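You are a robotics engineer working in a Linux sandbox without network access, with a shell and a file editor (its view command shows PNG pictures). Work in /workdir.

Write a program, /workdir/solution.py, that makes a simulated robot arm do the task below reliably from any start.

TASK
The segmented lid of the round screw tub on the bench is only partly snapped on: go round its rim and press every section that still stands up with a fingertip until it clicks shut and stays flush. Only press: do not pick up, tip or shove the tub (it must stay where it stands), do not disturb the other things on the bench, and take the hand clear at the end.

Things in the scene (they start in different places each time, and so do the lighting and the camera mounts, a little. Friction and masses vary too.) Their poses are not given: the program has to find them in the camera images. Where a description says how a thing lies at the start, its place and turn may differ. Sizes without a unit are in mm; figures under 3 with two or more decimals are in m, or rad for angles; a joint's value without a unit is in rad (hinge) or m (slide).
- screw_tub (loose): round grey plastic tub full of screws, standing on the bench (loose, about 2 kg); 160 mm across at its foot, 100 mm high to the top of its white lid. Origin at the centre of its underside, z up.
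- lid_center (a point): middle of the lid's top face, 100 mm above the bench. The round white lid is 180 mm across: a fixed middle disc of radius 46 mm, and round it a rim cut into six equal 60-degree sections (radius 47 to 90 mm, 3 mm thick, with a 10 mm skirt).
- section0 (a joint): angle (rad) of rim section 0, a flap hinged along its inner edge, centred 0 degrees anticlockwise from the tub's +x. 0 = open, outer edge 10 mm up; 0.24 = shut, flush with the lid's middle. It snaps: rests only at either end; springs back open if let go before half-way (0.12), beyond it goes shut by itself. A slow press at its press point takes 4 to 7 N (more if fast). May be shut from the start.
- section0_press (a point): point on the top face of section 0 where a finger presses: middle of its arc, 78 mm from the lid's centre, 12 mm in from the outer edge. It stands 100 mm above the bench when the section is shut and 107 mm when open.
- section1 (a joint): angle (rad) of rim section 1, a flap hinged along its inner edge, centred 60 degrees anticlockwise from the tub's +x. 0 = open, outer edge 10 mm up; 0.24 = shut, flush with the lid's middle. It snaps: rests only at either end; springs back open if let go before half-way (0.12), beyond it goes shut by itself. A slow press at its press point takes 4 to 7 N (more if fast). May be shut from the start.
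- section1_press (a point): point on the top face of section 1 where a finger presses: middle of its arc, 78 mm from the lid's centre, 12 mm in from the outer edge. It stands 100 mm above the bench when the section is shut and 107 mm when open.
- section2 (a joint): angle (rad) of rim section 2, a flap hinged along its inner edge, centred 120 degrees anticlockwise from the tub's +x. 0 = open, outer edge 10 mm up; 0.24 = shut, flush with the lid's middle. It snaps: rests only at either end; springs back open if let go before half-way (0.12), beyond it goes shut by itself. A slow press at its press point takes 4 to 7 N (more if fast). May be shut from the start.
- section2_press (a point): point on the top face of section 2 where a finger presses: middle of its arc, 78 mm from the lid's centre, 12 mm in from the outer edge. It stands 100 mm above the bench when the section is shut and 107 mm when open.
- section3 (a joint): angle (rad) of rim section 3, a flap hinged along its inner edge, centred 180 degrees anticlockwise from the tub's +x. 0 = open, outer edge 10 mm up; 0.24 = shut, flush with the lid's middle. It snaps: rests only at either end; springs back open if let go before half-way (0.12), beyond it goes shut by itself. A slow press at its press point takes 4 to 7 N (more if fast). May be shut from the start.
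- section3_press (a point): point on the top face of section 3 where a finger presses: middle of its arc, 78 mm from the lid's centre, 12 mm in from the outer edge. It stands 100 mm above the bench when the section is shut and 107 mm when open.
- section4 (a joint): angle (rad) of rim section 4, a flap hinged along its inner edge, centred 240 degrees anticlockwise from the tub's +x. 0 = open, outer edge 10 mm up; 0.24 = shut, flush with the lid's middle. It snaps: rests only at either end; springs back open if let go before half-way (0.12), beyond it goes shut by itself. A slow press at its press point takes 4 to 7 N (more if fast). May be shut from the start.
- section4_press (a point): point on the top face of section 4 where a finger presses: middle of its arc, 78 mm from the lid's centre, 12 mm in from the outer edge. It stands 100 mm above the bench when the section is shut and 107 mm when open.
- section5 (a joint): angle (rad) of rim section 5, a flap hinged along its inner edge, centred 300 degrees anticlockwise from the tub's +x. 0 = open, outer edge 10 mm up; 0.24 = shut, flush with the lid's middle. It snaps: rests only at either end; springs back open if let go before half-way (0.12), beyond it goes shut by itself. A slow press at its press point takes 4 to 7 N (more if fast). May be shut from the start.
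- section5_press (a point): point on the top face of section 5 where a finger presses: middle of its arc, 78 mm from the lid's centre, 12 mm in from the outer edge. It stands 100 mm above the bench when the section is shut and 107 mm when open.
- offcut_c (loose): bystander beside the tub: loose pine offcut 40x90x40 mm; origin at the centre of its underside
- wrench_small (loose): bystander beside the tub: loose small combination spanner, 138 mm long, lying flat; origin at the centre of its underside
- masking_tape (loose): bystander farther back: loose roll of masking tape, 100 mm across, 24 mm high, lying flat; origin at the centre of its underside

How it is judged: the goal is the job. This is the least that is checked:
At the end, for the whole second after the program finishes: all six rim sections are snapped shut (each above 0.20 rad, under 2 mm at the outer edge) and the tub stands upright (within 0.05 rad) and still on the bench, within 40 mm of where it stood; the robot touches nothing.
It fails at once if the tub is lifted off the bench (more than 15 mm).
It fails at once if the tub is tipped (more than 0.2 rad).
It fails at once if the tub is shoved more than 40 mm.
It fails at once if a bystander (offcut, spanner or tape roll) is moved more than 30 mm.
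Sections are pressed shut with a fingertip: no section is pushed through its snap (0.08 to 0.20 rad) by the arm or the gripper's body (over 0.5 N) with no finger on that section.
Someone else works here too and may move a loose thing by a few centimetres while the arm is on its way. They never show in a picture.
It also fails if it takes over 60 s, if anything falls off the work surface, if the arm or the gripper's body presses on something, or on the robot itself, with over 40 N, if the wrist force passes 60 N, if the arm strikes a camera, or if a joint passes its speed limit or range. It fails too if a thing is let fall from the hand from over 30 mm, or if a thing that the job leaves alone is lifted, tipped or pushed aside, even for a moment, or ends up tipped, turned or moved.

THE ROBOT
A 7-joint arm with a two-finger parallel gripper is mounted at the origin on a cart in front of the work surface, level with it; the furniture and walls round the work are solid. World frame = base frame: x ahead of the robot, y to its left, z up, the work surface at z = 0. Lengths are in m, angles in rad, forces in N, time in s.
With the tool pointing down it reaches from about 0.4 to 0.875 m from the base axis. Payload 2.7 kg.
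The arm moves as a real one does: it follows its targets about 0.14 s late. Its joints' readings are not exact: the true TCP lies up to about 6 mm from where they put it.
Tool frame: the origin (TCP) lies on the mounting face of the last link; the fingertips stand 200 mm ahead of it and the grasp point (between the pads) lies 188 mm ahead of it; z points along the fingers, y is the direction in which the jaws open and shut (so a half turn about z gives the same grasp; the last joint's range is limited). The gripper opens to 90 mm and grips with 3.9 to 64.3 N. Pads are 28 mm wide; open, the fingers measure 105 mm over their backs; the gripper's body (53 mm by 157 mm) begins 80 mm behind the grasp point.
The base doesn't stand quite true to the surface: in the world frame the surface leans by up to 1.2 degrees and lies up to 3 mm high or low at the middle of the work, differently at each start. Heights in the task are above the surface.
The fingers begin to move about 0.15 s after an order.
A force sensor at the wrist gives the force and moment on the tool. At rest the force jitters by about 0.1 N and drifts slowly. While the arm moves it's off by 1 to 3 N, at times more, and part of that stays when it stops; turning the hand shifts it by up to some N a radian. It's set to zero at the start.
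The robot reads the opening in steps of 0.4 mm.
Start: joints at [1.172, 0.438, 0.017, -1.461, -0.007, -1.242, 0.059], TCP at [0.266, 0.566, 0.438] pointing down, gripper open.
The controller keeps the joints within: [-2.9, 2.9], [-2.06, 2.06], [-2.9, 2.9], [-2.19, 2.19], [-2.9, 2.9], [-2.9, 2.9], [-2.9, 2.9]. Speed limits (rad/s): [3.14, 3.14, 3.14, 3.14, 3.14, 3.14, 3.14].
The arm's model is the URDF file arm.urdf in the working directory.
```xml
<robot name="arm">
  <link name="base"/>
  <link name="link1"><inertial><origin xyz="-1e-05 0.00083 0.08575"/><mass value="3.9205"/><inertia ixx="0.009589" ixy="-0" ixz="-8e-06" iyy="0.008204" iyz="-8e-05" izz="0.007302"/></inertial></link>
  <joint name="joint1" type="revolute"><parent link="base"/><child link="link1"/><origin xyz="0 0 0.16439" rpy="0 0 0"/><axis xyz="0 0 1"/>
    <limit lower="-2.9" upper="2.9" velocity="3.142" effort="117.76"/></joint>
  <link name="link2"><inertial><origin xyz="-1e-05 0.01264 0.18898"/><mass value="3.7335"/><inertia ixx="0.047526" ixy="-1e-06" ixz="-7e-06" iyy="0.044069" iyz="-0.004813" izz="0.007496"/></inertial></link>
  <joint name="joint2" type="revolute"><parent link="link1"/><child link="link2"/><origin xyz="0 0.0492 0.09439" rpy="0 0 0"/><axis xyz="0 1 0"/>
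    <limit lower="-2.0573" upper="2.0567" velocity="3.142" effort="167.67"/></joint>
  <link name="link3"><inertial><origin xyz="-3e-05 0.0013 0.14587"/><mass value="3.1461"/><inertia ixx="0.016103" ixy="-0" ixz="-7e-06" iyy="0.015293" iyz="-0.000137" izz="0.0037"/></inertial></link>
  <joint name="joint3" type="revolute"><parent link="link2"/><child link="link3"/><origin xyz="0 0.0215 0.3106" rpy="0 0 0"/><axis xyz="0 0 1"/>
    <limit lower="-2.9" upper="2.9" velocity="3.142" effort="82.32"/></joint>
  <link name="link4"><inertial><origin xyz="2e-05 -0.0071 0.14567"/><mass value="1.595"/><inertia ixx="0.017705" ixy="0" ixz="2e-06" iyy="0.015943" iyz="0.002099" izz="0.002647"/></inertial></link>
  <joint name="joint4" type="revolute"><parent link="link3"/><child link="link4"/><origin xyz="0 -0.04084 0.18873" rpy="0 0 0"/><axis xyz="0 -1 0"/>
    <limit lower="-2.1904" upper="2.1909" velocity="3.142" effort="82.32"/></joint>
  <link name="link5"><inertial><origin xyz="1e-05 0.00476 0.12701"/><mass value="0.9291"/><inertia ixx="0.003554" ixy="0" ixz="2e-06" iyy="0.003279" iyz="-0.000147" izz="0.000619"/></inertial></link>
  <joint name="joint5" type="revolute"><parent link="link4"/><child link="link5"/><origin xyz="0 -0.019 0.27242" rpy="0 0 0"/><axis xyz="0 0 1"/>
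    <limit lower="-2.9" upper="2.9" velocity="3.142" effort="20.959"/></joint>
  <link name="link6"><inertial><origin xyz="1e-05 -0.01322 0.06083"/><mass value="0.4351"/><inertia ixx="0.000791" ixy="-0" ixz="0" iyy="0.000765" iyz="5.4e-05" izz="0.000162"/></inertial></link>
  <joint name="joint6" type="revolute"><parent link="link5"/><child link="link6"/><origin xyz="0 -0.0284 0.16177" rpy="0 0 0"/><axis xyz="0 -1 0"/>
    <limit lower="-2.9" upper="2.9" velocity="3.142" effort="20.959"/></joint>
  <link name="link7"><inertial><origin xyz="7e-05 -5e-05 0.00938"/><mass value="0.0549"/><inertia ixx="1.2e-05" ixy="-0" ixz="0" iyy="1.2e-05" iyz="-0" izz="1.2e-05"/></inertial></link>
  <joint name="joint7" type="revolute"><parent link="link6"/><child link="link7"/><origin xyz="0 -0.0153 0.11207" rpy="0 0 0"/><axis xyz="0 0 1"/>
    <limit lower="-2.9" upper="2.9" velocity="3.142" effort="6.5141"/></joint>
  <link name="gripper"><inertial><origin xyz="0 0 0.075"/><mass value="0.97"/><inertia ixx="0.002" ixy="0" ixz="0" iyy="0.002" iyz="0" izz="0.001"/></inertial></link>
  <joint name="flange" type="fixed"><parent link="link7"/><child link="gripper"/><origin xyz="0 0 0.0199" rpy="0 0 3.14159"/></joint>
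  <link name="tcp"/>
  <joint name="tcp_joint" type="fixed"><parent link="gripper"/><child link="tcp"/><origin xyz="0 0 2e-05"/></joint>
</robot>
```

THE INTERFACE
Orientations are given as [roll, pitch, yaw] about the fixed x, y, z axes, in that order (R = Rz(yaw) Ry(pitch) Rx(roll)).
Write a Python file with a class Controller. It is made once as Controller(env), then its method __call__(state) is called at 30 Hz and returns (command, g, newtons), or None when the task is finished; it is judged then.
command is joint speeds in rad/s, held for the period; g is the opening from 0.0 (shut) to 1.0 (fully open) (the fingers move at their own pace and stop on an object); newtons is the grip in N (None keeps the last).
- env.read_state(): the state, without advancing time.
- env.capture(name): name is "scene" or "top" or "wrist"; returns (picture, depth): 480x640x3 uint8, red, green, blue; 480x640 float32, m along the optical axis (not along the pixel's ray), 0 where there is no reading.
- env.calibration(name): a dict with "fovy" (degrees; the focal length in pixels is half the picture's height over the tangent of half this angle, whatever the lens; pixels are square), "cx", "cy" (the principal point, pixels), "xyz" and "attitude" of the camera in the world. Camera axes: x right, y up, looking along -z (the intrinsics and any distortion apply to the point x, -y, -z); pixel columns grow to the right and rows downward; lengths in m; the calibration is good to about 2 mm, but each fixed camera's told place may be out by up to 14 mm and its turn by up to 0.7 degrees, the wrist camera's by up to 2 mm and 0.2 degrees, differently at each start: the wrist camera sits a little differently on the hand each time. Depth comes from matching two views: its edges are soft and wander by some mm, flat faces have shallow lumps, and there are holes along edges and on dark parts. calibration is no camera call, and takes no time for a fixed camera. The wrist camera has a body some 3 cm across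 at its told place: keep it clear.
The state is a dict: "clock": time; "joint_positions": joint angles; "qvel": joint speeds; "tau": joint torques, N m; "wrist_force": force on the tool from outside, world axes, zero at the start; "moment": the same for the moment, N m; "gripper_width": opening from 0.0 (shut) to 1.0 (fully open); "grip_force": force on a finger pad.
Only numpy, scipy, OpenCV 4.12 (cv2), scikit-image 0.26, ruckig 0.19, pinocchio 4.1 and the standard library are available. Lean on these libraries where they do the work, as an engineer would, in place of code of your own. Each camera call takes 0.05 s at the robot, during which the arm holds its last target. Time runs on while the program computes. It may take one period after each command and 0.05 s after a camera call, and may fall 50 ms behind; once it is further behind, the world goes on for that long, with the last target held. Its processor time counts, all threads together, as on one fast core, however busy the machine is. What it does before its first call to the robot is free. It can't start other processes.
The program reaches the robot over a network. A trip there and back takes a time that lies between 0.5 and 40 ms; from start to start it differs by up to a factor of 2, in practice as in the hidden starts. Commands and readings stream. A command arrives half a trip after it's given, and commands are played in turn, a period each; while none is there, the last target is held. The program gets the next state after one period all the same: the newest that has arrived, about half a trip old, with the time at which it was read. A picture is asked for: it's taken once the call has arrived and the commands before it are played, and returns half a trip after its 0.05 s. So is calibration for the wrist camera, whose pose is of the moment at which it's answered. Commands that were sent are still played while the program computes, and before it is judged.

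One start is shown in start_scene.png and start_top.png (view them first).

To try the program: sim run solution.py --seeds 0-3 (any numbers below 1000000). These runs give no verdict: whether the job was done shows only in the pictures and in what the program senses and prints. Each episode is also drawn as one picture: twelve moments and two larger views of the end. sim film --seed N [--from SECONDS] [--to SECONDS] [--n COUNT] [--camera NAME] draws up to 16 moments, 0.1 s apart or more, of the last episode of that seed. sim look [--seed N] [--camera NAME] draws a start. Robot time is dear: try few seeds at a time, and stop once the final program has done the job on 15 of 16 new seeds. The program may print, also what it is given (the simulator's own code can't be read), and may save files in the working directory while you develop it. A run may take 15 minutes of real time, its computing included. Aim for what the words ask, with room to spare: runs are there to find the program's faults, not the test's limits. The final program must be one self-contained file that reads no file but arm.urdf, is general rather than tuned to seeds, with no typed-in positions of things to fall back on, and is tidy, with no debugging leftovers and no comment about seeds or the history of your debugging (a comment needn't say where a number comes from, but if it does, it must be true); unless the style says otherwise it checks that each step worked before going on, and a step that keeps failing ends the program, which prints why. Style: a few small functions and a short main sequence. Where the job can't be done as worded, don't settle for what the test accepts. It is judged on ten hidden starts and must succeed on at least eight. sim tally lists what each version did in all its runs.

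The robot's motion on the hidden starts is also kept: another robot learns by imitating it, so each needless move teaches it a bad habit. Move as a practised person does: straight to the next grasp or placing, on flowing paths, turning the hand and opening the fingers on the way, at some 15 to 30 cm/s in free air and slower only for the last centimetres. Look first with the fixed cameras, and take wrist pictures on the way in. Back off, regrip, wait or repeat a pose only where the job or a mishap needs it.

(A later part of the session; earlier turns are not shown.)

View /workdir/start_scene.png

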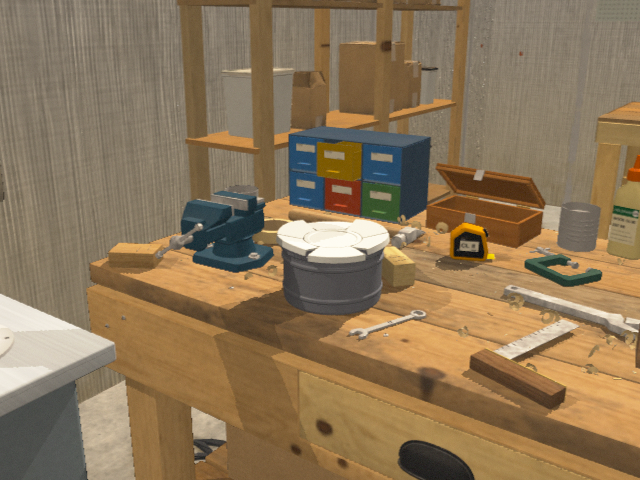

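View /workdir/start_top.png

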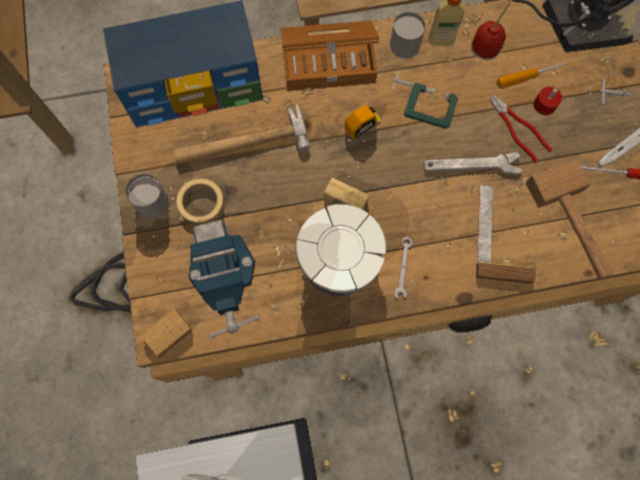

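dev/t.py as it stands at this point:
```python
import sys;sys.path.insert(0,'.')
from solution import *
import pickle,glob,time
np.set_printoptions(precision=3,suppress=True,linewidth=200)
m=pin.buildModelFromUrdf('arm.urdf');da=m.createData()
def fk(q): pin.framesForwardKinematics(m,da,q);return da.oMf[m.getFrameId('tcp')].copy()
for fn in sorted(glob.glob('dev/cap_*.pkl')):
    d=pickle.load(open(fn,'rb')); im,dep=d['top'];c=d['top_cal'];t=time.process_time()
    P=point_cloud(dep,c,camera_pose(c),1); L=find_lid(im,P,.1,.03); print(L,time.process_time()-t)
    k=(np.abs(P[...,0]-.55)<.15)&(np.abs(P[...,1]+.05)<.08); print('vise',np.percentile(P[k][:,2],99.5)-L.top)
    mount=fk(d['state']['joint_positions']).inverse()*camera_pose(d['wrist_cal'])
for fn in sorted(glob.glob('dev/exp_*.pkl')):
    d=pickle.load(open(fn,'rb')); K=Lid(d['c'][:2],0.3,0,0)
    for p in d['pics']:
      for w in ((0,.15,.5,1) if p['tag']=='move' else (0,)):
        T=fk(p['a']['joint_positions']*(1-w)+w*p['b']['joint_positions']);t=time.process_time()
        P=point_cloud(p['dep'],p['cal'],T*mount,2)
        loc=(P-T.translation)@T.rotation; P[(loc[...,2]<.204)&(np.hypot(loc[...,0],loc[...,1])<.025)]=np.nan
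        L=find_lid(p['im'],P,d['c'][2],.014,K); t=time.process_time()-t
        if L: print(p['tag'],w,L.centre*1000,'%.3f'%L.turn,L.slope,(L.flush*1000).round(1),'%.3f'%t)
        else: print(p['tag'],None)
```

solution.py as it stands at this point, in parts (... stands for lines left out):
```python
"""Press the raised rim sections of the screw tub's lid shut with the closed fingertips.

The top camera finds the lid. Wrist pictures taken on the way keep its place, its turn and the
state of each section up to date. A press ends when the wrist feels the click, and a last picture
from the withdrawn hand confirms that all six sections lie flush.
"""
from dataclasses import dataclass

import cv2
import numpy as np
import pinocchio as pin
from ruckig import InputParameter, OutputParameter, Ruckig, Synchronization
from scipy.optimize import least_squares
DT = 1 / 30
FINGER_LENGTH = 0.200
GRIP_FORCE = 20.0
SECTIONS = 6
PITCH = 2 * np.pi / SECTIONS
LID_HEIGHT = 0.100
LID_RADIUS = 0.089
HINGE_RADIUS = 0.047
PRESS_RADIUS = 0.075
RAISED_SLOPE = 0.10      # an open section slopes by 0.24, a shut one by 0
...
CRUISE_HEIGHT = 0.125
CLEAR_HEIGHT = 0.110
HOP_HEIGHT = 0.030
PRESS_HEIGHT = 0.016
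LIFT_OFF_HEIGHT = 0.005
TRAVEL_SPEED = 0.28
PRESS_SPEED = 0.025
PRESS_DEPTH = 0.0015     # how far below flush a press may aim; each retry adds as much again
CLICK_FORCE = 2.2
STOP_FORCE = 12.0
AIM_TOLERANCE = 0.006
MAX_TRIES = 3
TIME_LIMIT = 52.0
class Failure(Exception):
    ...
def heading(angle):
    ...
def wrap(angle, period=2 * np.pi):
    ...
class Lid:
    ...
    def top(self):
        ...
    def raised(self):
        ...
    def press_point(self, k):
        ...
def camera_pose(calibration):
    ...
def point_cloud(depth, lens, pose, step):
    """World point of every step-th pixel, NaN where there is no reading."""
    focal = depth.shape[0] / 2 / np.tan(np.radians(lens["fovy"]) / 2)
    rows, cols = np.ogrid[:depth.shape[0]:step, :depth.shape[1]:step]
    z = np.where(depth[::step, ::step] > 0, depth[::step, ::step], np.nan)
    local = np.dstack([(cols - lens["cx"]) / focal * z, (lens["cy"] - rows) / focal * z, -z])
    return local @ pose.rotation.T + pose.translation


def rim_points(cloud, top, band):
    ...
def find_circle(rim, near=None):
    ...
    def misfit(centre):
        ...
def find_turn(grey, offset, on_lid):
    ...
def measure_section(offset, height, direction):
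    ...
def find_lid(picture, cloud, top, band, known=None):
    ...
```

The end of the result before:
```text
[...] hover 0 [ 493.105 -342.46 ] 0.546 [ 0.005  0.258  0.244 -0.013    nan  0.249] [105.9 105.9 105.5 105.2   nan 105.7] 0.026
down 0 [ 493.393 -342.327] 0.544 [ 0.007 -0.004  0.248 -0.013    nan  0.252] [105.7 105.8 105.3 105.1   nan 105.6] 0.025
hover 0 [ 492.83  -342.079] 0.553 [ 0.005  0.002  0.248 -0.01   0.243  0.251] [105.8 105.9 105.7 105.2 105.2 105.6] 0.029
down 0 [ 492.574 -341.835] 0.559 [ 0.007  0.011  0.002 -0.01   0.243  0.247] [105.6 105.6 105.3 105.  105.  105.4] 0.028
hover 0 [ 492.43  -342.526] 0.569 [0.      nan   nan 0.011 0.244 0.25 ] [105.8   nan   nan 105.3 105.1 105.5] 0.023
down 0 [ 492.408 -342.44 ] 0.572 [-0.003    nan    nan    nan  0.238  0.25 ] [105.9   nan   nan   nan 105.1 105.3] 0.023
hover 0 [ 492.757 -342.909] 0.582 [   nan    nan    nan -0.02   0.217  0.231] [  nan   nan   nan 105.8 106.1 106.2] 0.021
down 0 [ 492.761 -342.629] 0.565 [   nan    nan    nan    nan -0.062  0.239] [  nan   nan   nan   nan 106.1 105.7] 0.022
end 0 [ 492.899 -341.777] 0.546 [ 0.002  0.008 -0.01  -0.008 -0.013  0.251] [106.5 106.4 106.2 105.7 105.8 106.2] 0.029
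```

```bash
cd /workdir; cat > solution.py <<'E'
"""Press the raised rim sections of the screw tub's lid shut with the closed fingertips.

The top camera finds the lid. Wrist pictures taken on the way keep its place, its turn and the
state of each section up to date. A press ends when the wrist feels the click, and a last picture
from the withdrawn hand confirms that all six sections lie flush.
"""
from dataclasses import dataclass

import cv2
import numpy as np
import pinocchio as pin
from ruckig import InputParameter, Ruckig, Synchronization, Trajectory
from scipy.optimize import least_squares

DT = 1 / 30
CAPTURE_TIME = 0.05
FINGER_LENGTH = 0.200
GRIP_FORCE = 20.0
MAX_JOINT_SPEED = 2.0

SECTIONS = 6
PITCH = 2 * np.pi / SECTIONS
LID_HEIGHT = 0.100
LID_RADIUS = 0.089
HINGE_RADIUS = 0.047
PRESS_RADIUS = 0.075
FLUSH_SLOPE = 0.10             # an open section slopes by 0.24, a shut one by 0

# Fingertip heights above the flush lid.
CRUISE_HEIGHT = 0.125
HOP_HEIGHT = 0.030
PRESS_HEIGHT = 0.016           # the slow part of a press begins here
FREE_HEIGHT = 0.013            # above this, no section is touched
CLICK_HEIGHT = 0.008           # a click cannot come above this
LIFT_OFF_HEIGHT = 0.004
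PRESS_DEPTH = 0.0015           # how far below flush a press may aim; each retry adds as much again

TRAVEL_SPEED = 0.28
PRESS_SPEED = 0.025
ACCELERATION = 1.0
JERK = 8.0

CLICK_FORCE = 2.0
FIRM_FORCE = 10.0
BUMP_FORCE = 20.0

LOOK_DISTANCES = (0.22, 0.13)  # from the lid's centre: where wrist pictures are taken on the way in
VIEW_OFFSET = 0.065            # with the fingers this far short of its centre, the whole lid is in view
AIM_TOLERANCE = 0.007
MAX_TRIES = 3
TIME_LIMIT = 52.0


class Failure(Exception):
    """The job cannot go on."""


def heading(angle):
    return np.array([np.cos(angle), np.sin(angle)])


def azimuth(point):
    return np.arctan2(point[1], point[0])


# -------------------------------------------------------------------------------------- perception

@dataclass
class Lid:
    centre: np.ndarray  # x, y
    turn: float         # direction of the middle of section 0
    slope: np.ndarray   # of each section, outwards; NaN if not known
    flush: np.ndarray   # height of each section's hinge; NaN if not known

    @property
    def top(self):
        return np.nanmedian(self.flush)

    def pending(self):
        """Sections that are not known to be shut."""
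        return [k for k in range(SECTIONS) if not self.slope[k] < FLUSH_SLOPE]

    def press_point(self, k):
        """Where section k is pressed, at the height that it has when shut."""
        height = self.top if np.isnan(self.flush[k]) else self.flush[k]
        return np.append(self.centre + PRESS_RADIUS * heading(self.turn + k * PITCH), height)


def camera_pose(calibration):
    return pin.SE3(pin.rpy.rpyToMatrix(*calibration["attitude"]), np.array(calibration["xyz"]))


def point_cloud(depth, lens, pose, step):
    """World point of every step-th pixel, NaN where there is no reading."""
    focal = depth.shape[0] / 2 / np.tan(np.radians(lens["fovy"]) / 2)
    rows, cols = np.ogrid[:depth.shape[0]:step, :depth.shape[1]:step]
    z = np.where(depth[::step, ::step] > 0, depth[::step, ::step], np.nan)
    local = np.dstack([(cols - lens["cx"]) / focal * z, (lens["cy"] - rows) / focal * z, -z])
    return local @ pose.rotation.T + pose.translation


def blank_hand(cloud, tool):
    """Take the hand's own points out of a wrist cloud."""
    x, y, z = np.moveaxis((cloud - tool.translation) @ tool.rotation, -1, 0)
    cloud[(z < 0.15) | ((z < FINGER_LENGTH + 0.004) & (np.hypot(x, y) < 0.025))] = np.nan


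def rim_points(cloud, level, low):
    """x, y of the points at lid level that border on a drop."""
    solid = cv2.morphologyEx(level.astype(np.uint8), cv2.MORPH_CLOSE, np.ones((5, 5)))
    border = solid > cv2.erode(solid, np.ones((3, 3)))
    by_drop = cv2.dilate(low.astype(np.uint8), np.ones((9, 9))) > 0
    return cloud[level & border & by_drop][:, :2]


def find_circle(rim):
    """Centre of the lid-sized circle through the most rim points, and the arc that they cover."""
    cell, sector = 0.005, np.radians(10)
    votes = (rim[:, None] + LID_RADIUS * heading(np.radians(np.arange(0, 360, 3))).T).reshape(-1, 2)
    corner = votes.min(axis=0)
    cells = ((votes - corner) / cell).astype(int)
    tally = np.zeros(cells.max(axis=0) + 1, np.float32)
    np.add.at(tally, tuple(cells.T), 1)
    peak = np.unravel_index(cv2.GaussianBlur(tally, (3, 3), 0).argmax(), tally.shape)

    def misfit(centre):
        return np.linalg.norm(rim - centre, axis=1) - LID_RADIUS

    start = corner + (np.array(peak) + 0.5) * cell
    centre = least_squares(misfit, start, loss="arctan", f_scale=0.004, x_scale=cell).x
    on_circle = rim[np.abs(misfit(centre)) < 0.005] - centre
    return centre, sector * len(np.unique(azimuth(on_circle.T) // sector))


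def find_turn(picture, offset, ring):
    """Direction of a section's middle, from the dark seams that cross the ring of sections."""
    grey = cv2.resize(picture[..., 1], ring.shape[::-1], interpolation=cv2.INTER_AREA)
    surround = cv2.morphologyEx(grey, cv2.MORPH_CLOSE, np.ones((5, 5)))
    darkness = 1 - grey[ring] / np.maximum(surround[ring], 1)
    seams = np.sum(darkness ** 2 * np.exp(1j * SECTIONS * azimuth(offset[ring].T)))
    return np.angle(seams) / SECTIONS + PITCH / 2


def measure_section(offset, height, direction):
    """Outward slope and hinge height of one section; NaN if too little of it is in view."""
    out, across = offset @ heading(direction), offset @ heading(direction + np.pi / 2)
    inside = (out > HINGE_RADIUS + 0.003) & (out < LID_RADIUS - 0.007) & (np.abs(across) < 0.4 * out)
    if inside.sum() < 100 or out[inside].std() < 0.007:
        return np.nan, np.nan
    return np.polyfit(out[inside] - HINGE_RADIUS, height[inside], 1)


def find_lid(picture, cloud, top, band, near_turn=0.0):
    """The lid, sought within band of the height top, or None if the picture doesn't show it."""
    rise = cloud[..., 2] - top - 0.004
    level = np.abs(rise) < band
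    rim = rim_points(cloud, level, rise < -band - 0.015)
    if len(rim) < 30:
        return None
    centre, arc = find_circle(rim)
    offset = cloud[..., :2] - centre
    radius = np.linalg.norm(offset, axis=-1)
    face = radius < LID_RADIUS - 0.007
    inner = radius < LID_RADIUS - 0.020
    if arc < np.radians(100) or np.sum(inner & level) <= 0.95 * np.sum(inner):
        return None
    face &= level
    turn = find_turn(picture, offset, face & (radius > HINGE_RADIUS + 0.007))
    turn += PITCH * np.round((near_turn - turn) / PITCH)
    offset, height = offset[face], cloud[face, 2]
    slope, flush = np.transpose([measure_section(offset, height, turn + k * PITCH) for k in range(SECTIONS)])
    return None if np.isnan(slope).all() else Lid(centre, turn, slope, flush)


def next_section(lid, position):
    """First section on the shortest tour from position round the pending ones."""
    ring = lid.pending()
    tours = [way[i:] + way[:i] for way in (ring, ring[::-1]) for i in range(len(ring))]

    def length(tour):
        path = [position] + [lid.press_point(k)[:2] for k in tour]
        return np.linalg.norm(np.diff(path, axis=0), axis=1).sum()

    return min(tours, key=length)[0]


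# ------------------------------------------------------------------------------------------ motion

class Axes:
    """Jerk-limited motion of some coordinates towards a goal that may change at any time."""

    def __init__(self, position):
        count = len(position)
        self.planner, self.path, self.now = Ruckig(count), Trajectory(count), InputParameter(count)
        self.now.current_position = list(position)
        self.now.max_acceleration, self.now.max_jerk = [ACCELERATION] * count, [JERK] * count
        self.now.synchronization = Synchronization.Phase
        self.aim(position)

    @property
    def position(self):
        return np.array(self.now.current_position)

    @property
    def time_left(self):
        return self.path.duration - self.time

    def aim(self, goal, speed=TRAVEL_SPEED, end_velocity=0.0):
        """Plan the way to goal from the present state of motion."""
        way = np.abs(goal - self.position) + 1e-9
        self.now.max_velocity = [speed * way.max() / np.linalg.norm(way)] * len(way)
        self.now.target_position, self.now.target_velocity = list(goal), [end_velocity] * len(way)
        self.planner.calculate(self.now, self.path)
        self.time = 0.0

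    def advance(self):
        self.time += DT
        now = self.now
        now.current_position, now.current_velocity, now.current_acceleration = self.path.at_time(self.time)


class Arm:
    """Leads the fingertips along xy and z. The hand points down and turns with the base."""

    def __init__(self, joints):
        self.model = pin.buildModelFromUrdf("arm.urdf")
        self.data = self.model.createData()
        self.frame = self.model.getFrameId("tcp")
        self.target = np.array(joints)
        tip = self.tip(joints)
        self.xy, self.z = Axes(tip[:2]), Axes(tip[2:])
        self.twist = azimuth(self.tool(joints).rotation[:, 0]) - azimuth(tip)

    def tool(self, joints):
        pin.framesForwardKinematics(self.model, self.data, joints)
        return self.data.oMf[self.frame].copy()

    def tip(self, joints):
        return self.tool(joints).act(np.array([0, 0, FINGER_LENGTH]))

    def advance(self):
        """Joint speeds for the next period."""
        self.xy.advance()
        self.z.advance()
        place = np.append(self.xy.position, self.z.position + FINGER_LENGTH)
        attitude = pin.rpy.rpyToMatrix(np.pi, 0, azimuth(place) + self.twist)
        freedom = np.diag([1, 1, 0.05, 1, 1, 1, 1])  # keeps the elbow from swinging sideways
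        joints = self.target.copy()
        for _ in range(3):
            tool = self.tool(joints)
            error = np.append(place - tool.translation, pin.log3(attitude @ tool.rotation.T))
            jac = pin.computeFrameJacobian(self.model, self.data, joints, self.frame, pin.LOCAL_WORLD_ALIGNED)
            joints += freedom @ jac.T @ np.linalg.solve(jac @ freedom @ jac.T + 1e-5 * np.eye(6), error)
        joints = np.clip(joints, self.model.lowerPositionLimit + 0.02, self.model.upperPositionLimit - 0.02)
        speeds = (joints - self.target) / DT
        speeds /= max(1, np.abs(speeds).max() / MAX_JOINT_SPEED)
        self.target += speeds * DT
        return speeds


# --------------------------------------------------------------------------------------------- job

class Controller:
    """The steps of the job are generators that yield joint speeds, one set a period."""

    def __init__(self, env):
        self.env = env
        self.state = env.read_state()
        joints = self.state["joint_positions"]
        self.arm = Arm(joints)
        self.wrist_lens = env.calibration("wrist")
        self.wrist_mount = self.arm.tool(joints).inverse() * camera_pose(self.wrist_lens)
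        self.lid = None
        self.presses = [0] * SECTIONS
        self.steps = self.run()

    def __call__(self, state):
        self.state = state
        speeds = next(self.steps, None)
        return None if speeds is None else (speeds, 0.0, GRIP_FORCE)

    @property
    def tip(self):
        return self.arm.tip(self.state["joint_positions"])

    def run(self):
        try:
            yield from self.close_lid()
            print("Done: all six sections lie flush.")
        except Failure as reason:
            print(f"Stopped: {reason}.")
            if self.lid:
                yield from self.rise_to(self.arm.xy.position)

    def close_lid(self):
        self.look_from_above()
        height, looks = CRUISE_HEIGHT, list(LOOK_DISTANCES)
        while self.lid.pending():
            if self.state["clock"] > TIME_LIMIT:
                raise Failure(f"out of time with sections {self.lid.pending()} not seen shut")
            section, aim = yield from self.move_to_section(height, looks)
            height = HOP_HEIGHT
            if not self.look():
                yield from self.withdraw_and_look()
                continue
            on_aim = np.linalg.norm(self.lid.press_point(section)[:2] - aim[:2]) < AIM_TOLERANCE
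            if on_aim and section in self.lid.pending():
                yield from self.press(section)
            if not self.lid.pending():
                yield from self.withdraw_and_look()

    def look_from_above(self):
        """Find the lid with the top camera, whose depth is too coarse to tell which sections are up."""
        lens = self.env.calibration("top")
        for _ in range(MAX_TRIES):
            picture, depth = self.env.capture("top")
            self.lid = find_lid(picture, point_cloud(depth, lens, camera_pose(lens), 1), LID_HEIGHT, 0.03)
            if self.lid:
                self.lid.slope[:], self.lid.flush[:] = np.nan, LID_HEIGHT
                return
        raise Failure("the top camera does not show the lid")

    def look(self):
        """Bring what is known of the lid up to date from a wrist picture. False if it isn't seen."""
        before = self.env.read_state()
        picture, depth = self.env.capture("wrist")
        after = self.env.read_state()
        share = max(0.0, 1 - CAPTURE_TIME / max(after["clock"] - before["clock"], CAPTURE_TIME))
        tool = self.arm.tool((1 - share) * before["joint_positions"] + share * after["joint_positions"])
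        cloud = point_cloud(depth, self.wrist_lens, tool * self.wrist_mount, 2)
        blank_hand(cloud, tool)
        seen = find_lid(picture, cloud, self.lid.top, 0.02, self.lid.turn)
        if seen:
            hidden = np.isnan(seen.slope)
            seen.slope[hidden] = self.lid.slope[hidden]
            self.lid = seen
        return seen is not None

    def step(self):
        """One period of free motion."""
        if np.linalg.norm(self.state["wrist_force"]) > BUMP_FORCE and self.tip[2] > self.lid.top + FREE_HEIGHT:
            raise Failure("the hand has run into something")
        return self.arm.advance()

    def lift_off(self, height):
        """Start towards height above the lid, and return once the fingers are free to go sideways."""
        self.arm.z.aim([self.lid.top + height])
        while self.arm.z.position[0] < self.lid.top + LIFT_OFF_HEIGHT:
            yield self.arm.advance()

    def move_to_section(self, height, looks):
        """Arc over at height to the next section and come down to it at pressing speed.

        A picture is taken at each of the distances in looks; it may change the goal.
        """
        xy, z = self.arm.xy, self.arm.z
        yield from self.lift_off(height)
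        section = next_section(self.lid, xy.position)
        aim = self.lid.press_point(section)
        xy.aim(aim[:2])
        while True:
            if looks and np.linalg.norm(self.tip[:2] - self.lid.centre) < looks[0]:
                looks.pop(0)
                if self.look() and self.lid.pending():
                    section = next_section(self.lid, xy.position)
                    aim = self.lid.press_point(section)
                    xy.aim(aim[:2])
            z.aim([aim[2] + PRESS_HEIGHT], end_velocity=-PRESS_SPEED)
            if z.time_left < xy.time_left + 2 * DT:
                z.aim([aim[2] + height])
            yield self.step()
            if xy.time_left <= 0 and z.time_left < DT / 2:
                return section, aim

    def press(self, section):
        """Press down until the section clicks, or until the fingers rest firmly on a flush one."""
        self.presses[section] += 1
        if self.presses[section] > MAX_TRIES:
            raise Failure(f"section {section} is not shut after {MAX_TRIES} presses")
        flush = self.lid.press_point(section)[2]
        self.arm.z.aim([flush - PRESS_DEPTH * self.presses[section]], PRESS_SPEED)
        unloaded, peak, shut = [self.state["wrist_force"][2]], 0.0, False
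        while self.arm.z.time_left > -0.3:
            yield self.arm.advance()
            height, force = self.tip[2] - flush, self.state["wrist_force"][2]
            if height > FREE_HEIGHT:
                unloaded.append(force)
            force -= np.median(unloaded)
            peak = max(peak, force) if height < FREE_HEIGHT else 0.0
            clicked = height < CLICK_HEIGHT and peak > CLICK_FORCE and force < 0.4 * peak
            if clicked or force > FIRM_FORCE:
                shut = clicked or height < LIFT_OFF_HEIGHT
                break
        self.lid.slope[section] = 0.0 if shut else np.nan

    def rise_to(self, place):
        yield from self.lift_off(CRUISE_HEIGHT)
        self.arm.xy.aim(place)
        while self.arm.xy.time_left > 0 or self.arm.z.time_left > 0:
            yield self.arm.advance()

    def withdraw_and_look(self):
        """Take the hand up and back to where the whole lid is in view, and read all sections afresh."""
        self.lid.slope[:] = np.nan
        for _ in range(MAX_TRIES):
            outward = heading(azimuth(self.lid.centre))
            here = self.arm.xy.position
            yield from self.rise_to(here - outward * ((here - self.lid.centre) @ outward + VIEW_OFFSET))
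            if self.look() and not np.isnan(self.lid.slope).any():
                return
        raise Failure("the wrist camera does not show the whole lid")
E
cat > dev/mk.sh <<'E'
# builds an instrumented copy of solution.py
cat solution.py dev/probe.py > dev/inst.py
E
cat > dev/probe.py <<'E'

import pickle, time
np.set_printoptions(precision=3,suppress=True,linewidth=200)
_C=Controller
class Controller(_C):
    def __init__(s,env):
        s.log=[];s.pics=[];cap=env.capture
        class E:
            read_state=staticmethod(env.read_state);calibration=staticmethod(env.calibration)
            def capture(_,n):
                r=cap(n);s.pics.append((n,s.state['clock'],r));return r
        super().__init__(E())
    def look_from_above(s):
        super().look_from_above();print('top',s.lid.centre*1000,round(s.lid.turn,2))
    def look(s):
        r=super().look();L=s.lid
        print('%.2f look'%s.state['clock'],int(r),'d%.0f h%.0f'%(1000*np.linalg.norm(s.tip[:2]-L.centre),1000*(s.tip[2]-L.top)),(L.centre*1000).round(1),'%.2f'%L.turn,L.slope.round(2),'%.1f'%(L.top*1000),'seen',np.sum(~np.isnan(L.flush)));return r
    def press(s,k):
        n=len(s.log);p=s.lid.press_point(k)
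        yield from super().press(k)
        print('   press',k,'shut',s.lid.slope[k],'end h %.1f cmd %.1f xyerr %.1f'%(1000*(s.tip[2]-p[2]),1000*(s.arm.z.position[0]-p[2]),1000*np.linalg.norm(s.tip[:2]-p[:2])),np.array([l['wrist_force'][2] for l in s.log[n:]]+[s.state['wrist_force'][2]]).round(1)[-12:])
    def __call__(s,st):
        r=super().__call__(st)
        if r is None:
            fn='/workdir/dev/run_%d.pkl'%(time.time()*1000);print(fn);pickle.dump(dict(log=s.log,pics=s.pics,c=np.r_[s.lid.centre,s.lid.top]),open(fn,'wb'))
        else: s.log.append(dict(st,tip=s.tip,cmd=np.r_[s.arm.xy.position,s.arm.z.position],v=r[0]))
        return r
E
sed -i 's/L=find_lid(p\[.im.\],P,d\[.c.\]\[2\],.014,K)/L=find_lid(p["im"],P,.1,.02,.3)/; s/^        loc=.*/        blank_hand(P,T)/; s/((0,.15,.5,1) if p\[.tag.\]==.move. else (0,))/(.14,)/' dev/t.py; python dev/t.py
cat > dev/dry.py <<'E'
import sys;sys.path.insert(0,'.')
from solution import *
import solution,pickle,glob
d=pickle.load(open(sorted(glob.glob('dev/cap_*.pkl'))[0],'rb'))
class E:
    def read_state(s): return d['state']
    def calibration(s,n): return d[n+'_cal']
    def capture(s,n): return d[n]
class C(Controller):
    def look(s): s.lid.slope[:]=[0 if p else .24 for p in s.presses]; print('look'); return True
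c=C(E());st=dict(d['state']);H=[st['joint_positions']]*5;pv=None
for i in range(900):
    st=dict(st,clock=i*DT,joint_positions=H[-5])
    if c.lid: 
        h=c.arm.tip(H[-5])[2]-c.lid.top; st['wrist_force']=np.array([0,0,4. if .006<h<.0095 else 0])
    r=c(st)
    if r is None: break
    H.append(H[-1]+r[0]*DT); p=np.r_[c.arm.xy.position,c.arm.z.position]
    if (i>75 and i<190) or i%10==0: print(i,((p-np.r_[c.lid.centre,c.lid.top])*1000).round(1),np.round(np.r_[c.arm.xy.now.current_velocity,c.arm.z.now.current_velocity],3),H[-1].round(2))
print(i*DT)
E
python dev/dry.py
```

```text
Lid(centre=array([ 0.499, -0.337]), turn=np.float64(0.28375741037243074), slope=array([0.085, 0.166, 0.062, 0.219, 0.228, 0.045]), flush=array([0.109, 0.105, 0.103, 0.105, 0.106, 0.11 ])) 0.13269680400000006
vise 0.02436822864762961
Lid(centre=array([ 0.568, -0.289]), turn=np.float64(0.145084960031166), slope=array([-0.109,  0.189,  0.219, -0.071,  0.195,  0.081]), flush=array([0.108, 0.106, 0.103, 0.103, 0.107, 0.105])) 0.09599962100000003
vise 0.027084578994168995
Lid(centre=array([ 0.475, -0.241]), turn=np.float64(0.4652775616362727), slope=array([0.065, 0.385, 0.145, 0.087, 0.169, 0.22 ]), flush=array([0.096, 0.09 , 0.096, 0.097, 0.097, 0.095])) 0.07030449000000005
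vise 0.024349882590808364
Lid(centre=array([ 0.501, -0.341]), turn=np.float64(-0.5078257871825421), slope=array([ 0.139, -0.121,  0.304,  0.232,  0.075,  0.136]), flush=array([0.108, 0.106, 0.105, 0.103, 0.103, 0.104])) 0.06577771700000001
vise 0.029363472685779435
move None
move None
move None
move 0.14 [ 484.73  -256.962] 0.484 [  nan 0.244 0.257   nan   nan   nan] [  nan 102.2 102.8   nan   nan   nan] 0.039
move 0.14 [ 484.93  -258.374] 0.460 [0.226 0.247 0.253 0.265   nan   nan] [101.8 101.9 102.7 102.8   nan   nan] 0.035
still 0.14 [ 484.907 -258.83 ] 0.464 [0.232 0.245 0.259 0.26    nan 0.23 ] [101.7 101.9 102.5 102.9   nan 102.1] 0.034
hover 0.14 [ 484.875 -257.903] 0.451 [0.235 0.245 0.259 0.26    nan   nan] [101.6 101.9 102.5 102.7   nan   nan] 0.036
down 0.14 [ 485.093 -258.308] 0.452 [0.237 0.242 0.26  0.266   nan   nan] [101.4 101.8 102.3 102.5   nan   nan] 0.038
hover 0.14 [ 483.533 -258.648] 0.474 [0.233 0.238 0.272 0.261 0.258 0.241] [101.1 101.7 102.3 102.9 102.2 101.4] 0.038
down 0.14 [ 483.39  -258.956] 0.482 [ 0.23   0.252 -0.011  0.265  0.252  0.239] [101.1 101.5 102.4 102.9 102.4 101.5] 0.028
hover 0.14 [ 483.884 -259.298] 0.503 [0.239   nan   nan 0.225 0.25  0.236] [101.3   nan   nan 103.8 102.5 101.7] 0.025
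down 0.14 [ 483.802 -259.411] 0.504 [0.229   nan   nan   nan 0.252 0.24 ] [101.6   nan   nan   nan 102.5 101.7] 0.027
hover 0.14 [ 484.537 -259.557] 0.453 [0.19    nan   nan 0.269 0.255 0.23 ] [102.6   nan   nan 102.8 102.7 102.2] 0.035
down 0.14 [ 484.688 -259.468] 0.453 [0.181   nan   nan 0.261 0.256   nan] [102.6   nan   nan 102.9 102.6   nan] 0.030
end 0.14 [ 484.424 -259.173] 0.464 [ 0.23   0.237  0.005  0.262    nan -0.016] [101.6 102.  102.8 103.    nan 101.9] 0.037
move None
move None
move None
move 0.14 [ 493.499 -340.897] 0.550 [  nan 0.252 0.249   nan   nan   nan] [  nan 106.4 105.9   nan   nan   nan] 0.037
move 0.14 [ 493.795 -342.14 ] 0.542 [ 0.004  0.253  0.248 -0.012    nan    nan] [106.4 106.3 105.8 105.6   nan   nan] 0.029
move 0.14 [ 493.083 -342.038] 0.546 [-0.001  0.255  0.246 -0.008  0.239  0.253] [106.4 106.3 106.  105.6 105.8 106.1] 0.025
still 0.14 [ 493.156 -342.206] 0.546 [ 0.004  0.259  0.246 -0.002  0.236  0.251] [106.3 106.2 106.  105.5 105.9 106.1] 0.026
hover 0.14 [ 493.011 -342.467] 0.546 [ 0.004  0.26   0.243 -0.014    nan  0.25 ] [105.9 105.8 105.5 105.2   nan 105.6] 0.029
down 0.14 [ 493.188 -342.214] 0.545 [ 0.006 -0.008  0.248 -0.013    nan  0.251] [105.7 105.9 105.4 105.1   nan 105.5] 0.029
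hover 0.14 [ 492.899 -342.19 ] 0.553 [ 0.006  0.003  0.261 -0.008  0.243  0.252] [105.8 105.9 105.5 105.1 105.3 105.6] 0.034
down 0.14 [ 492.364 -341.753] 0.559 [ 0.008  0.011    nan -0.009  0.243  0.249] [105.6 105.6   nan 105.  105.  105.3] 0.030
hover 0.14 [ 492.572 -342.528] 0.568 [0.003   nan   nan 0.    0.243 0.249] [105.8   nan   nan 105.4 105.1 105.5] 0.026
down 0.14 [ 492.88  -342.302] 0.567 [-0.001    nan    nan    nan  0.237  0.251] [105.8   nan   nan   nan 105.1 105.4] 0.023
hover 0.14 [ 492.971 -342.552] 0.578 [   nan    nan    nan -0.007  0.201  0.228] [  nan   nan   nan 105.4 106.4 106.2] 0.020
down 0.14 [ 492.968 -342.307] 0.562 [   nan    nan    nan    nan -0.084  0.237] [  nan   nan   nan   nan 106.5 105.8] 0.022
end 0.14 [ 492.569 -342.042] 0.547 [ 0.002  0.006 -0.008 -0.007 -0.013  0.251] [106.5 106.4 106.2 105.7 105.8 106.2] 0.027
0 [-232.7  901.7  137.2] [ 0.001 -0.004 -0.004] [ 1.17  0.44  0.02 -1.46 -0.01 -1.24  0.06]
10 [-218.9  856.1  125. ] [ 0.08  -0.265  0.   ] [ 1.12  0.38  0.01 -1.58 -0.01 -1.18  0.06]
20 [-191.9  766.8  125. ] [ 0.081 -0.268  0.   ] [ 1.01  0.27  0.01 -1.74 -0.   -1.14  0.06]
30 [-164.9  677.4  125. ] [ 0.081 -0.268  0.   ] [ 0.87  0.18 -0.   -1.86  0.   -1.11  0.07]
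40 [-137.9  588.1  125. ] [ 0.081 -0.268  0.   ] [ 0.69  0.11 -0.01 -1.94  0.   -1.1   0.07]
50 [-110.9  498.8  125. ] [ 0.081 -0.268  0.   ] [ 0.49  0.07 -0.02 -1.98  0.   -1.09  0.08]
60 [-83.9 409.4 125. ] [ 0.081 -0.268  0.   ] [ 0.28  0.07 -0.03 -1.98  0.   -1.09  0.08]
70 [-56.9 320.1 125. ] [ 0.081 -0.268  0.   ] [ 0.07  0.12 -0.04 -1.93  0.01 -1.1   0.07]
76 [-40.7 266.5 125. ] [ 0.081 -0.268  0.   ] [-0.04  0.16 -0.04 -1.88  0.01 -1.1   0.06]
77 [-38.  257.5 125. ] [ 0.081 -0.268  0.   ] [-0.06  0.16 -0.04 -1.87  0.01 -1.11  0.06]
78 [-35.3 248.6 125. ] [ 0.081 -0.268  0.   ] [-0.08  0.17 -0.05 -1.86  0.01 -1.11  0.06]
79 [-32.6 239.7 125. ] [ 0.081 -0.268  0.   ] [-0.1   0.18 -0.05 -1.85  0.01 -1.11  0.06]
80 [-29.9 230.7 125. ] [ 0.081 -0.268  0.   ] [-0.11  0.19 -0.05 -1.84  0.01 -1.11  0.06]
81 [-27.2 221.8 125. ] [ 0.081 -0.268  0.   ] [-0.13  0.2  -0.05 -1.83  0.01 -1.11  0.06]
82 [-24.5 212.9 125. ] [ 0.081 -0.268  0.   ] [-0.15  0.21 -0.05 -1.82  0.01 -1.12  0.06]
83 [-21.8 203.9 125. ] [ 0.081 -0.268  0.   ] [-0.16  0.22 -0.05 -1.81  0.01 -1.12  0.06]
84 [-19.1 195.  125. ] [ 0.081 -0.268 -0.004] [-0.18  0.23 -0.05 -1.8   0.01 -1.12  0.05]
85 [-16.4 186.1 124.6] [ 0.081 -0.268 -0.018] [-0.2   0.24 -0.05 -1.78  0.01 -1.12  0.05]
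86 [-13.7 177.1 123.7] [ 0.081 -0.268 -0.04 ] [-0.21  0.25 -0.05 -1.77  0.01 -1.12  0.05]
look
87 [-11.  168.2 121.8] [ 0.077 -0.268 -0.071] [-0.23  0.26 -0.05 -1.76  0.01 -1.12  0.05]
88 [ -8.7 159.3 118.9] [ 0.066 -0.268 -0.104] [-0.24  0.27 -0.05 -1.75  0.01 -1.12  0.05]
89 [ -6.6 150.3 114.9] [ 0.061 -0.268 -0.137] [-0.26  0.28 -0.05 -1.75  0.02 -1.11  0.05]
90 [ -4.5 141.4 109.8] [ 0.061 -0.268 -0.171] [-0.27  0.3  -0.05 -1.74  0.02 -1.1   0.05]
91 [ -2.5 132.5 103.5] [ 0.061 -0.268 -0.204] [-0.29  0.31 -0.05 -1.73  0.02 -1.09  0.05]
92 [ -0.5 123.5  96.2] [ 0.061 -0.268 -0.234] [-0.3   0.33 -0.05 -1.73  0.02 -1.08  0.04]
93 [  1.6 114.7  88. ] [ 0.061 -0.261 -0.256] [-0.32  0.35 -0.05 -1.73  0.02 -1.07  0.04]
94 [  3.6 106.2  79.2] [ 0.061 -0.246 -0.268] [-0.33  0.37 -0.05 -1.72  0.02 -1.05  0.04]
95 [ 5.7 98.4 70.2] [ 0.061 -0.222 -0.272] [-0.34  0.38 -0.05 -1.72  0.02 -1.04  0.04]
96 [ 7.7 91.5 61.2] [ 0.061 -0.19  -0.266] [-0.35  0.4  -0.05 -1.72  0.02 -1.02  0.04]
look
97 [ 9.8 85.7 52.6] [ 0.061 -0.156 -0.252] [-0.36  0.42 -0.05 -1.71  0.03 -1.01  0.04]
98 [11.8 81.1 44.5] [ 0.061 -0.123 -0.229] [-0.37  0.43 -0.05 -1.71  0.03 -0.99  0.03]
99 [13.8 77.5 37.4] [ 0.059 -0.09  -0.197] [-0.37  0.45 -0.05 -1.71  0.03 -0.98  0.03]
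100 [15.7 75.1 31.4] [ 0.049 -0.057 -0.164] [-0.37  0.46 -0.05 -1.71  0.03 -0.97  0.03]
101 [17.  73.7 26.5] [ 0.029 -0.029 -0.131] [-0.38  0.47 -0.05 -1.71  0.03 -0.96  0.03]
102 [17.6 73.  22.7] [ 0.011 -0.011 -0.097] [-0.38  0.47 -0.05 -1.71  0.03 -0.96  0.03]
103 [17.8 72.9 19.9] [ 0.001 -0.001 -0.066] [-0.38  0.48 -0.05 -1.71  0.03 -0.95  0.03]
104 [17.8 72.9 18.2] [ 0.     0.    -0.037] [-0.38  0.48 -0.05 -1.71  0.03 -0.95  0.03]
105 [17.8 72.9 17.4] [ 0.     0.    -0.014] [-0.38  0.48 -0.05 -1.71  0.03 -0.95  0.03]
106 [17.8 72.9 17.2] [ 0.     0.    -0.001] [-0.38  0.48 -0.05 -1.71  0.03 -0.95  0.03]
107 [17.8 72.9 17.2] [0.    0.    0.004] [-0.38  0.48 -0.05 -1.71  0.03 -0.95  0.03]
108 [17.8 72.9 17.3] [0. 0. 0.] [-0.38  0.48 -0.05 -1.71  0.03 -0.95  0.03]
109 [17.8 72.9 17.2] [ 0.     0.    -0.013] [-0.38  0.48 -0.05 -1.71  0.03 -0.95  0.03]
110 [17.8 72.9 16.5] [ 0.     0.    -0.023] [-0.38  0.48 -0.05 -1.71  0.03 -0.95  0.03]
111 [17.8 72.9 15.7] [ 0.     0.    -0.025] [-0.38  0.48 -0.05 -1.72  0.03 -0.94  0.03]
look
112 [17.8 72.9 14.9] [ 0.     0.    -0.025] [-0.38  0.48 -0.05 -1.72  0.03 -0.94  0.03]
113 [17.8 72.9 14.1] [ 0.     0.    -0.025] [-0.38  0.49 -0.05 -1.72  0.03 -0.94  0.03]
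114 [17.8 72.9 13.2] [ 0.     0.    -0.025] [-0.38  0.49 -0.05 -1.72  0.03 -0.94  0.03]
115 [17.8 72.9 12.4] [ 0.     0.    -0.025] [-0.38  0.49 -0.05 -1.72  0.03 -0.94  0.03]
116 [17.8 72.9 11.6] [ 0.     0.    -0.025] [-0.38  0.49 -0.05 -1.72  0.03 -0.94  0.03]
117 [17.8 72.9 10.7] [ 0.     0.    -0.025] [-0.38  0.49 -0.05 -1.72  0.03 -0.93  0.03]
118 [17.8 72.9  9.9] [ 0.     0.    -0.025] [-0.38  0.49 -0.05 -1.72  0.03 -0.93  0.03]
119 [17.8 72.9  9.1] [ 0.     0.    -0.025] [-0.38  0.49 -0.05 -1.72  0.03 -0.93  0.03]
120 [17.8 72.9  8.2] [ 0.     0.    -0.025] [-0.38  0.49 -0.05 -1.72  0.03 -0.93  0.03]
121 [17.8 72.9  7.4] [ 0.     0.    -0.025] [-0.38  0.49 -0.05 -1.72  0.03 -0.93  0.03]
122 [17.8 72.9  6.6] [ 0.     0.    -0.025] [-0.38  0.49 -0.05 -1.72  0.03 -0.93  0.03]
123 [17.8 72.9  5.7] [ 0.     0.    -0.025] [-0.38  0.5  -0.05 -1.72  0.03 -0.92  0.03]
124 [17.8 72.9  4.9] [ 0.     0.    -0.025] [-0.38  0.5  -0.05 -1.72  0.03 -0.92  0.03]
125 [17.8 72.9  4.1] [ 0.     0.    -0.025] [-0.38  0.5  -0.05 -1.73  0.03 -0.92  0.03]
126 [17.8 72.9  3.2] [ 0.     0.    -0.025] [-0.38  0.5  -0.05 -1.73  0.03 -0.92  0.03]
127 [17.8 72.9  2.4] [ 0.     0.    -0.025] [-0.38  0.5  -0.05 -1.73  0.03 -0.92  0.03]
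128 [17.8 72.9  1.6] [ 0.     0.    -0.021] [-0.38  0.5  -0.05 -1.73  0.03 -0.91  0.03]
129 [17.8 72.9  1.1] [ 0.     0.    -0.007] [-0.38  0.5  -0.05 -1.73  0.03 -0.91  0.03]
130 [17.8 72.9  1.2] [0.    0.    0.015] [-0.38  0.5  -0.05 -1.73  0.03 -0.91  0.03]
131 [17.8 72.9  2.2] [0.    0.    0.046] [-0.38  0.5  -0.05 -1.73  0.03 -0.92  0.03]
132 [17.8 72.9  4.3] [0.    0.    0.077] [-0.38  0.5  -0.05 -1.73  0.03 -0.92  0.03]
133 [17.9 72.8  7.3] [ 0.004 -0.004  0.1  ] [-0.38  0.49 -0.05 -1.72  0.03 -0.93  0.03]
134 [18.2 72.5 10.9] [ 0.018 -0.017  0.115] [-0.38  0.49 -0.05 -1.72  0.03 -0.93  0.03]
135 [19.1 71.6 14.8] [ 0.04  -0.038  0.12 ] [-0.38  0.49 -0.05 -1.71  0.03 -0.94  0.03]
136 [21.  69.8 18.8] [ 0.071 -0.068  0.117] [-0.38  0.49 -0.05 -1.7   0.03 -0.95  0.03]
137 [23.9 67.  22.5] [ 0.104 -0.1    0.104] [-0.38  0.49 -0.05 -1.69  0.03 -0.97  0.03]
138 [27.9 63.2 25.7] [ 0.136 -0.13   0.083] [-0.39  0.49 -0.05 -1.67  0.03 -0.98  0.03]
139 [32.8 58.5 28. ] [ 0.159 -0.152  0.053] [-0.39  0.5  -0.05 -1.65  0.03 -0.99  0.03]
140 [38.4 53.2 29.3] [ 0.173 -0.166  0.027] [-0.39  0.51 -0.05 -1.63  0.03 -1.    0.03]
141 [44.3 47.5 29.8] [ 0.178 -0.171  0.009] [-0.4   0.53 -0.05 -1.61  0.03 -1.01  0.03]
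142 [50.2 41.9 30. ] [ 0.175 -0.167  0.001] [-0.4   0.54 -0.05 -1.58  0.03 -1.02  0.03]
143 [55.8 36.5 30. ] [ 0.163 -0.156  0.   ] [-0.41  0.55 -0.05 -1.56  0.03 -1.03  0.03]
144 [60.9 31.6 30. ] [ 0.141 -0.135 -0.004] [-0.41  0.56 -0.05 -1.54  0.03 -1.04  0.03]
145 [65.2 27.5 29.6] [ 0.111 -0.106 -0.018] [-0.42  0.57 -0.05 -1.52  0.03 -1.04  0.03]
146 [68.3 24.5 28.7] [ 0.078 -0.075 -0.04 ] [-0.42  0.58 -0.05 -1.51  0.03 -1.05  0.03]
147 [70.4 22.6 27. ] [ 0.046 -0.044 -0.059] [-0.42  0.59 -0.05 -1.51  0.03 -1.05  0.03]
148 [71.5 21.5 24.8] [ 0.022 -0.021 -0.069] [-0.42  0.59 -0.05 -1.5   0.03 -1.05  0.03]
149 [71.9 21.1 22.5] [ 0.007 -0.006 -0.071] [-0.42  0.6  -0.05 -1.5   0.03 -1.04  0.03]
150 [72.  21.  20.2] [ 0.    -0.    -0.063] [-0.42  0.6  -0.05 -1.51  0.03 -1.04  0.03]
151 [72.  21.  18.4] [ 0.     0.    -0.047] [-0.42  0.6  -0.05 -1.51  0.03 -1.03  0.03]
152 [72.  21.  17.2] [ 0.     0.    -0.023] [-0.42  0.6  -0.05 -1.51  0.03 -1.03  0.03]
153 [72.  21.  16.8] [ 0.     0.    -0.003] [-0.42  0.6  -0.05 -1.51  0.03 -1.03  0.03]
154 [72.  21.  16.9] [0.    0.    0.007] [-0.42  0.6  -0.05 -1.51  0.03 -1.03  0.03]
155 [72.  21.  17.2] [0.    0.    0.008] [-0.42  0.6  -0.05 -1.51  0.03 -1.03  0.03]
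156 [72.  21.  17.3] [0.    0.    0.001] [-0.42  0.6  -0.05 -1.51  0.03 -1.03  0.03]
157 [72.  21.  17.1] [ 0.     0.    -0.014] [-0.42  0.6  -0.05 -1.51  0.03 -1.03  0.03]
158 [72.  21.  16.4] [ 0.     0.    -0.024] [-0.42  0.6  -0.05 -1.51  0.03 -1.03  0.03]
159 [72.  21.  15.6] [ 0.     0.    -0.024] [-0.42  0.6  -0.05 -1.51  0.03 -1.03  0.02]
160 [72.  21.  14.9] [ 0.     0.    -0.016] [-0.42  0.6  -0.05 -1.51  0.03 -1.03  0.02]
161 [72.  21.  14.7] [0.    0.    0.002] [-0.42  0.6  -0.05 -1.51  0.03 -1.03  0.02]
162 [72. 21. 15.] [0.    0.    0.018] [-0.42  0.6  -0.05 -1.51  0.03 -1.03  0.02]
163 [72.  21.  15.8] [0.    0.    0.025] [-0.42  0.6  -0.05 -1.51  0.03 -1.03  0.02]
164 [72.  21.  16.6] [0.    0.    0.023] [-0.42  0.6  -0.05 -1.51  0.03 -1.03  0.03]
165 [72.  21.  17.2] [0.    0.    0.012] [-0.42  0.6  -0.05 -1.51  0.03 -1.03  0.03]
166 [72.  21.  17.3] [ 0.     0.    -0.007] [-0.42  0.6  -0.05 -1.51  0.03 -1.03  0.03]
167 [72.  21.  16.8] [ 0.    0.   -0.02] [-0.42  0.6  -0.05 -1.51  0.03 -1.03  0.03]
168 [72. 21. 16.] [ 0.     0.    -0.025] [-0.42  0.6  -0.05 -1.51  0.03 -1.03  0.02]
169 [72.  21.  15.2] [ 0.     0.    -0.021] [-0.42  0.6  -0.05 -1.51  0.03 -1.03  0.02]
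170 [72.  21.  14.7] [ 0.     0.    -0.008] [-0.42  0.6  -0.05 -1.51  0.03 -1.03  0.02]
171 [72.  21.  14.8] [0.    0.    0.011] [-0.42  0.6  -0.05 -1.51  0.03 -1.03  0.02]
172 [72.  21.  15.4] [0.    0.    0.022] [-0.42  0.6  -0.05 -1.51  0.03 -1.03  0.02]
173 [72.  21.  16.2] [0.    0.    0.025] [-0.42  0.6  -0.05 -1.51  0.03 -1.03  0.02]
174 [72.  21.  16.9] [0.    0.    0.018] [-0.42  0.6  -0.05 -1.51  0.03 -1.03  0.03]
175 [72.  21.  17.3] [0.    0.    0.003] [-0.42  0.6  -0.05 -1.51  0.03 -1.03  0.03]
176 [72.  21.  17.1] [ 0.     0.    -0.015] [-0.42  0.6  -0.05 -1.51  0.03 -1.03  0.03]
177 [72.  21.  16.4] [ 0.     0.    -0.024] [-0.42  0.6  -0.05 -1.51  0.03 -1.03  0.03]
178 [72.  21.  15.6] [ 0.     0.    -0.025] [-0.42  0.6  -0.05 -1.51  0.03 -1.03  0.02]
look
179 [72.  21.  14.8] [ 0.     0.    -0.025] [-0.42  0.6  -0.05 -1.51  0.03 -1.03  0.02]
180 [72.  21.  13.9] [ 0.     0.    -0.025] [-0.42  0.61 -0.05 -1.51  0.03 -1.03  0.02]
181 [72.  21.  13.1] [ 0.     0.    -0.025] [-0.42  0.61 -0.05 -1.51  0.03 -1.02  0.02]
182 [72.  21.  12.3] [ 0.     0.    -0.025] [-0.42  0.61 -0.05 -1.51  0.03 -1.02  0.02]
183 [72.  21.  11.4] [ 0.     0.    -0.025] [-0.42  0.61 -0.05 -1.51  0.03 -1.02  0.02]
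184 [72.  21.  10.6] [ 0.     0.    -0.025] [-0.42  0.61 -0.05 -1.51  0.03 -1.02  0.02]
185 [72.  21.   9.8] [ 0.     0.    -0.025] [-0.42  0.61 -0.05 -1.51  0.03 -1.02  0.02]
186 [72.  21.   8.9] [ 0.     0.    -0.025] [-0.42  0.61 -0.05 -1.52  0.03 -1.02  0.02]
187 [72.  21.   8.1] [ 0.     0.    -0.025] [-0.42  0.61 -0.05 -1.52  0.03 -1.01  0.02]
188 [72.  21.   7.3] [ 0.     0.    -0.025] [-0.42  0.61 -0.05 -1.52  0.03 -1.01  0.02]
189 [72.  21.   6.4] [ 0.     0.    -0.025] [-0.42  0.61 -0.05 -1.52  0.03 -1.01  0.02]
190 [72.  21.   5.6] [ 0.     0.    -0.025] [-0.42  0.61 -0.05 -1.52  0.03 -1.01  0.02]
200 [72.  20.9  7.2] [-0.001 -0.004  0.101] [-0.42  0.61 -0.05 -1.52  0.03 -1.01  0.02]
210 [ 61.7 -21.2  30. ] [-0.052 -0.212  0.   ] [-0.49  0.61 -0.05 -1.46  0.03 -1.07  0.02]
220 [ 54.2 -51.9  18.4] [-0.     0.    -0.047] [-0.53  0.64 -0.05 -1.43  0.04 -1.07  0.02]
230 [ 54.2 -51.9  14.7] [-0.     0.     0.002] [-0.53  0.65 -0.05 -1.44  0.04 -1.06  0.02]
240 [ 54.2 -51.9  14.8] [-0.     0.     0.011] [-0.53  0.65 -0.05 -1.44  0.04 -1.06  0.02]
look
250 [ 54.2 -51.9  13.1] [-0.     0.    -0.025] [-0.53  0.65 -0.05 -1.44  0.04 -1.06  0.02]
260 [ 54.2 -51.9   4.8] [-0.     0.    -0.025] [-0.53  0.66 -0.05 -1.45  0.04 -1.04  0.02]
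270 [ 53.8 -52.   10.8] [-0.018 -0.005  0.115] [-0.53  0.65 -0.05 -1.44  0.04 -1.05  0.02]
280 [  5.3 -66.1  30. ] [-0.198 -0.058  0.   ] [-0.59  0.58 -0.06 -1.52  0.04 -1.05  0.02]
290 [-17.8 -72.9  17.2] [ 0.     0.    -0.023] [-0.61  0.57 -0.06 -1.57  0.04 -1.01  0.02]
300 [-17.8 -72.9  15. ] [0.    0.    0.018] [-0.61  0.57 -0.06 -1.57  0.04 -1.    0.02]
310 [-17.8 -72.9  15.4] [0.    0.    0.022] [-0.61  0.57 -0.06 -1.57  0.04 -1.    0.02]
look
320 [-17.8 -72.9  12.3] [ 0.     0.    -0.025] [-0.61  0.57 -0.06 -1.57  0.04 -1.    0.02]
330 [-17.8 -72.9   3.9] [ 0.     0.    -0.025] [-0.61  0.58 -0.06 -1.58  0.04 -0.98  0.02]
340 [-19.1 -71.6  14.7] [-0.04   0.038  0.121] [-0.61  0.57 -0.06 -1.58  0.04 -1.    0.02]
350 [-65.2 -27.5  29.6] [-0.111  0.106 -0.018] [-0.6   0.45 -0.06 -1.74  0.03 -0.96  0.03]
360 [-72.  -21.   17.2] [0.    0.    0.008] [-0.59  0.44 -0.06 -1.77  0.03 -0.92  0.03]
370 [-72.  -21.   17.2] [0.    0.    0.012] [-0.59  0.44 -0.06 -1.77  0.03 -0.92  0.03]
380 [-72.  -21.   17.3] [0.    0.    0.003] [-0.59  0.44 -0.06 -1.77  0.03 -0.92  0.03]
look
390 [-72.  -21.    9.8] [ 0.     0.    -0.025] [-0.59  0.45 -0.06 -1.78  0.03 -0.91  0.03]
400 [-72.  -21.    1.5] [ 0.     0.    -0.021] [-0.59  0.46 -0.06 -1.79  0.03 -0.89  0.03]
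410 [-69.5 -10.9  25.6] [0.034 0.138 0.084] [-0.58  0.43 -0.06 -1.78  0.03 -0.94  0.03]
420 [-55.2  47.7  28.7] [ 0.02   0.083 -0.04 ] [-0.47  0.38 -0.06 -1.84  0.03 -0.92  0.04]
430 [-54.2  51.9  17.3] [-0.     0.     0.001] [-0.46  0.4  -0.06 -1.85  0.03 -0.9   0.04]
440 [-54.2  51.9  17.3] [-0.     0.    -0.007] [-0.46  0.4  -0.06 -1.85  0.03 -0.9   0.04]
450 [-54.2  51.9  17.1] [-0.     0.    -0.015] [-0.46  0.4  -0.06 -1.85  0.03 -0.9   0.04]
look
460 [-54.2  51.9   8.9] [-0.     0.    -0.025] [-0.46  0.41 -0.06 -1.86  0.03 -0.88  0.04]
470 [-54.2  51.9   1. ] [-0.     0.    -0.007] [-0.46  0.42 -0.06 -1.86  0.03 -0.86  0.03]
480 [-47.4  47.3  48.7] [ 0.023 -0.016  0.276] [-0.46  0.37 -0.06 -1.8   0.02 -0.97  0.04]
490 [-46.8  46.9 121.2] [-0.     0.     0.079] [-0.46  0.3  -0.06 -1.71  0.02 -1.13  0.04]
look
Done: all six sections lie flush.
16.53333333333333
```

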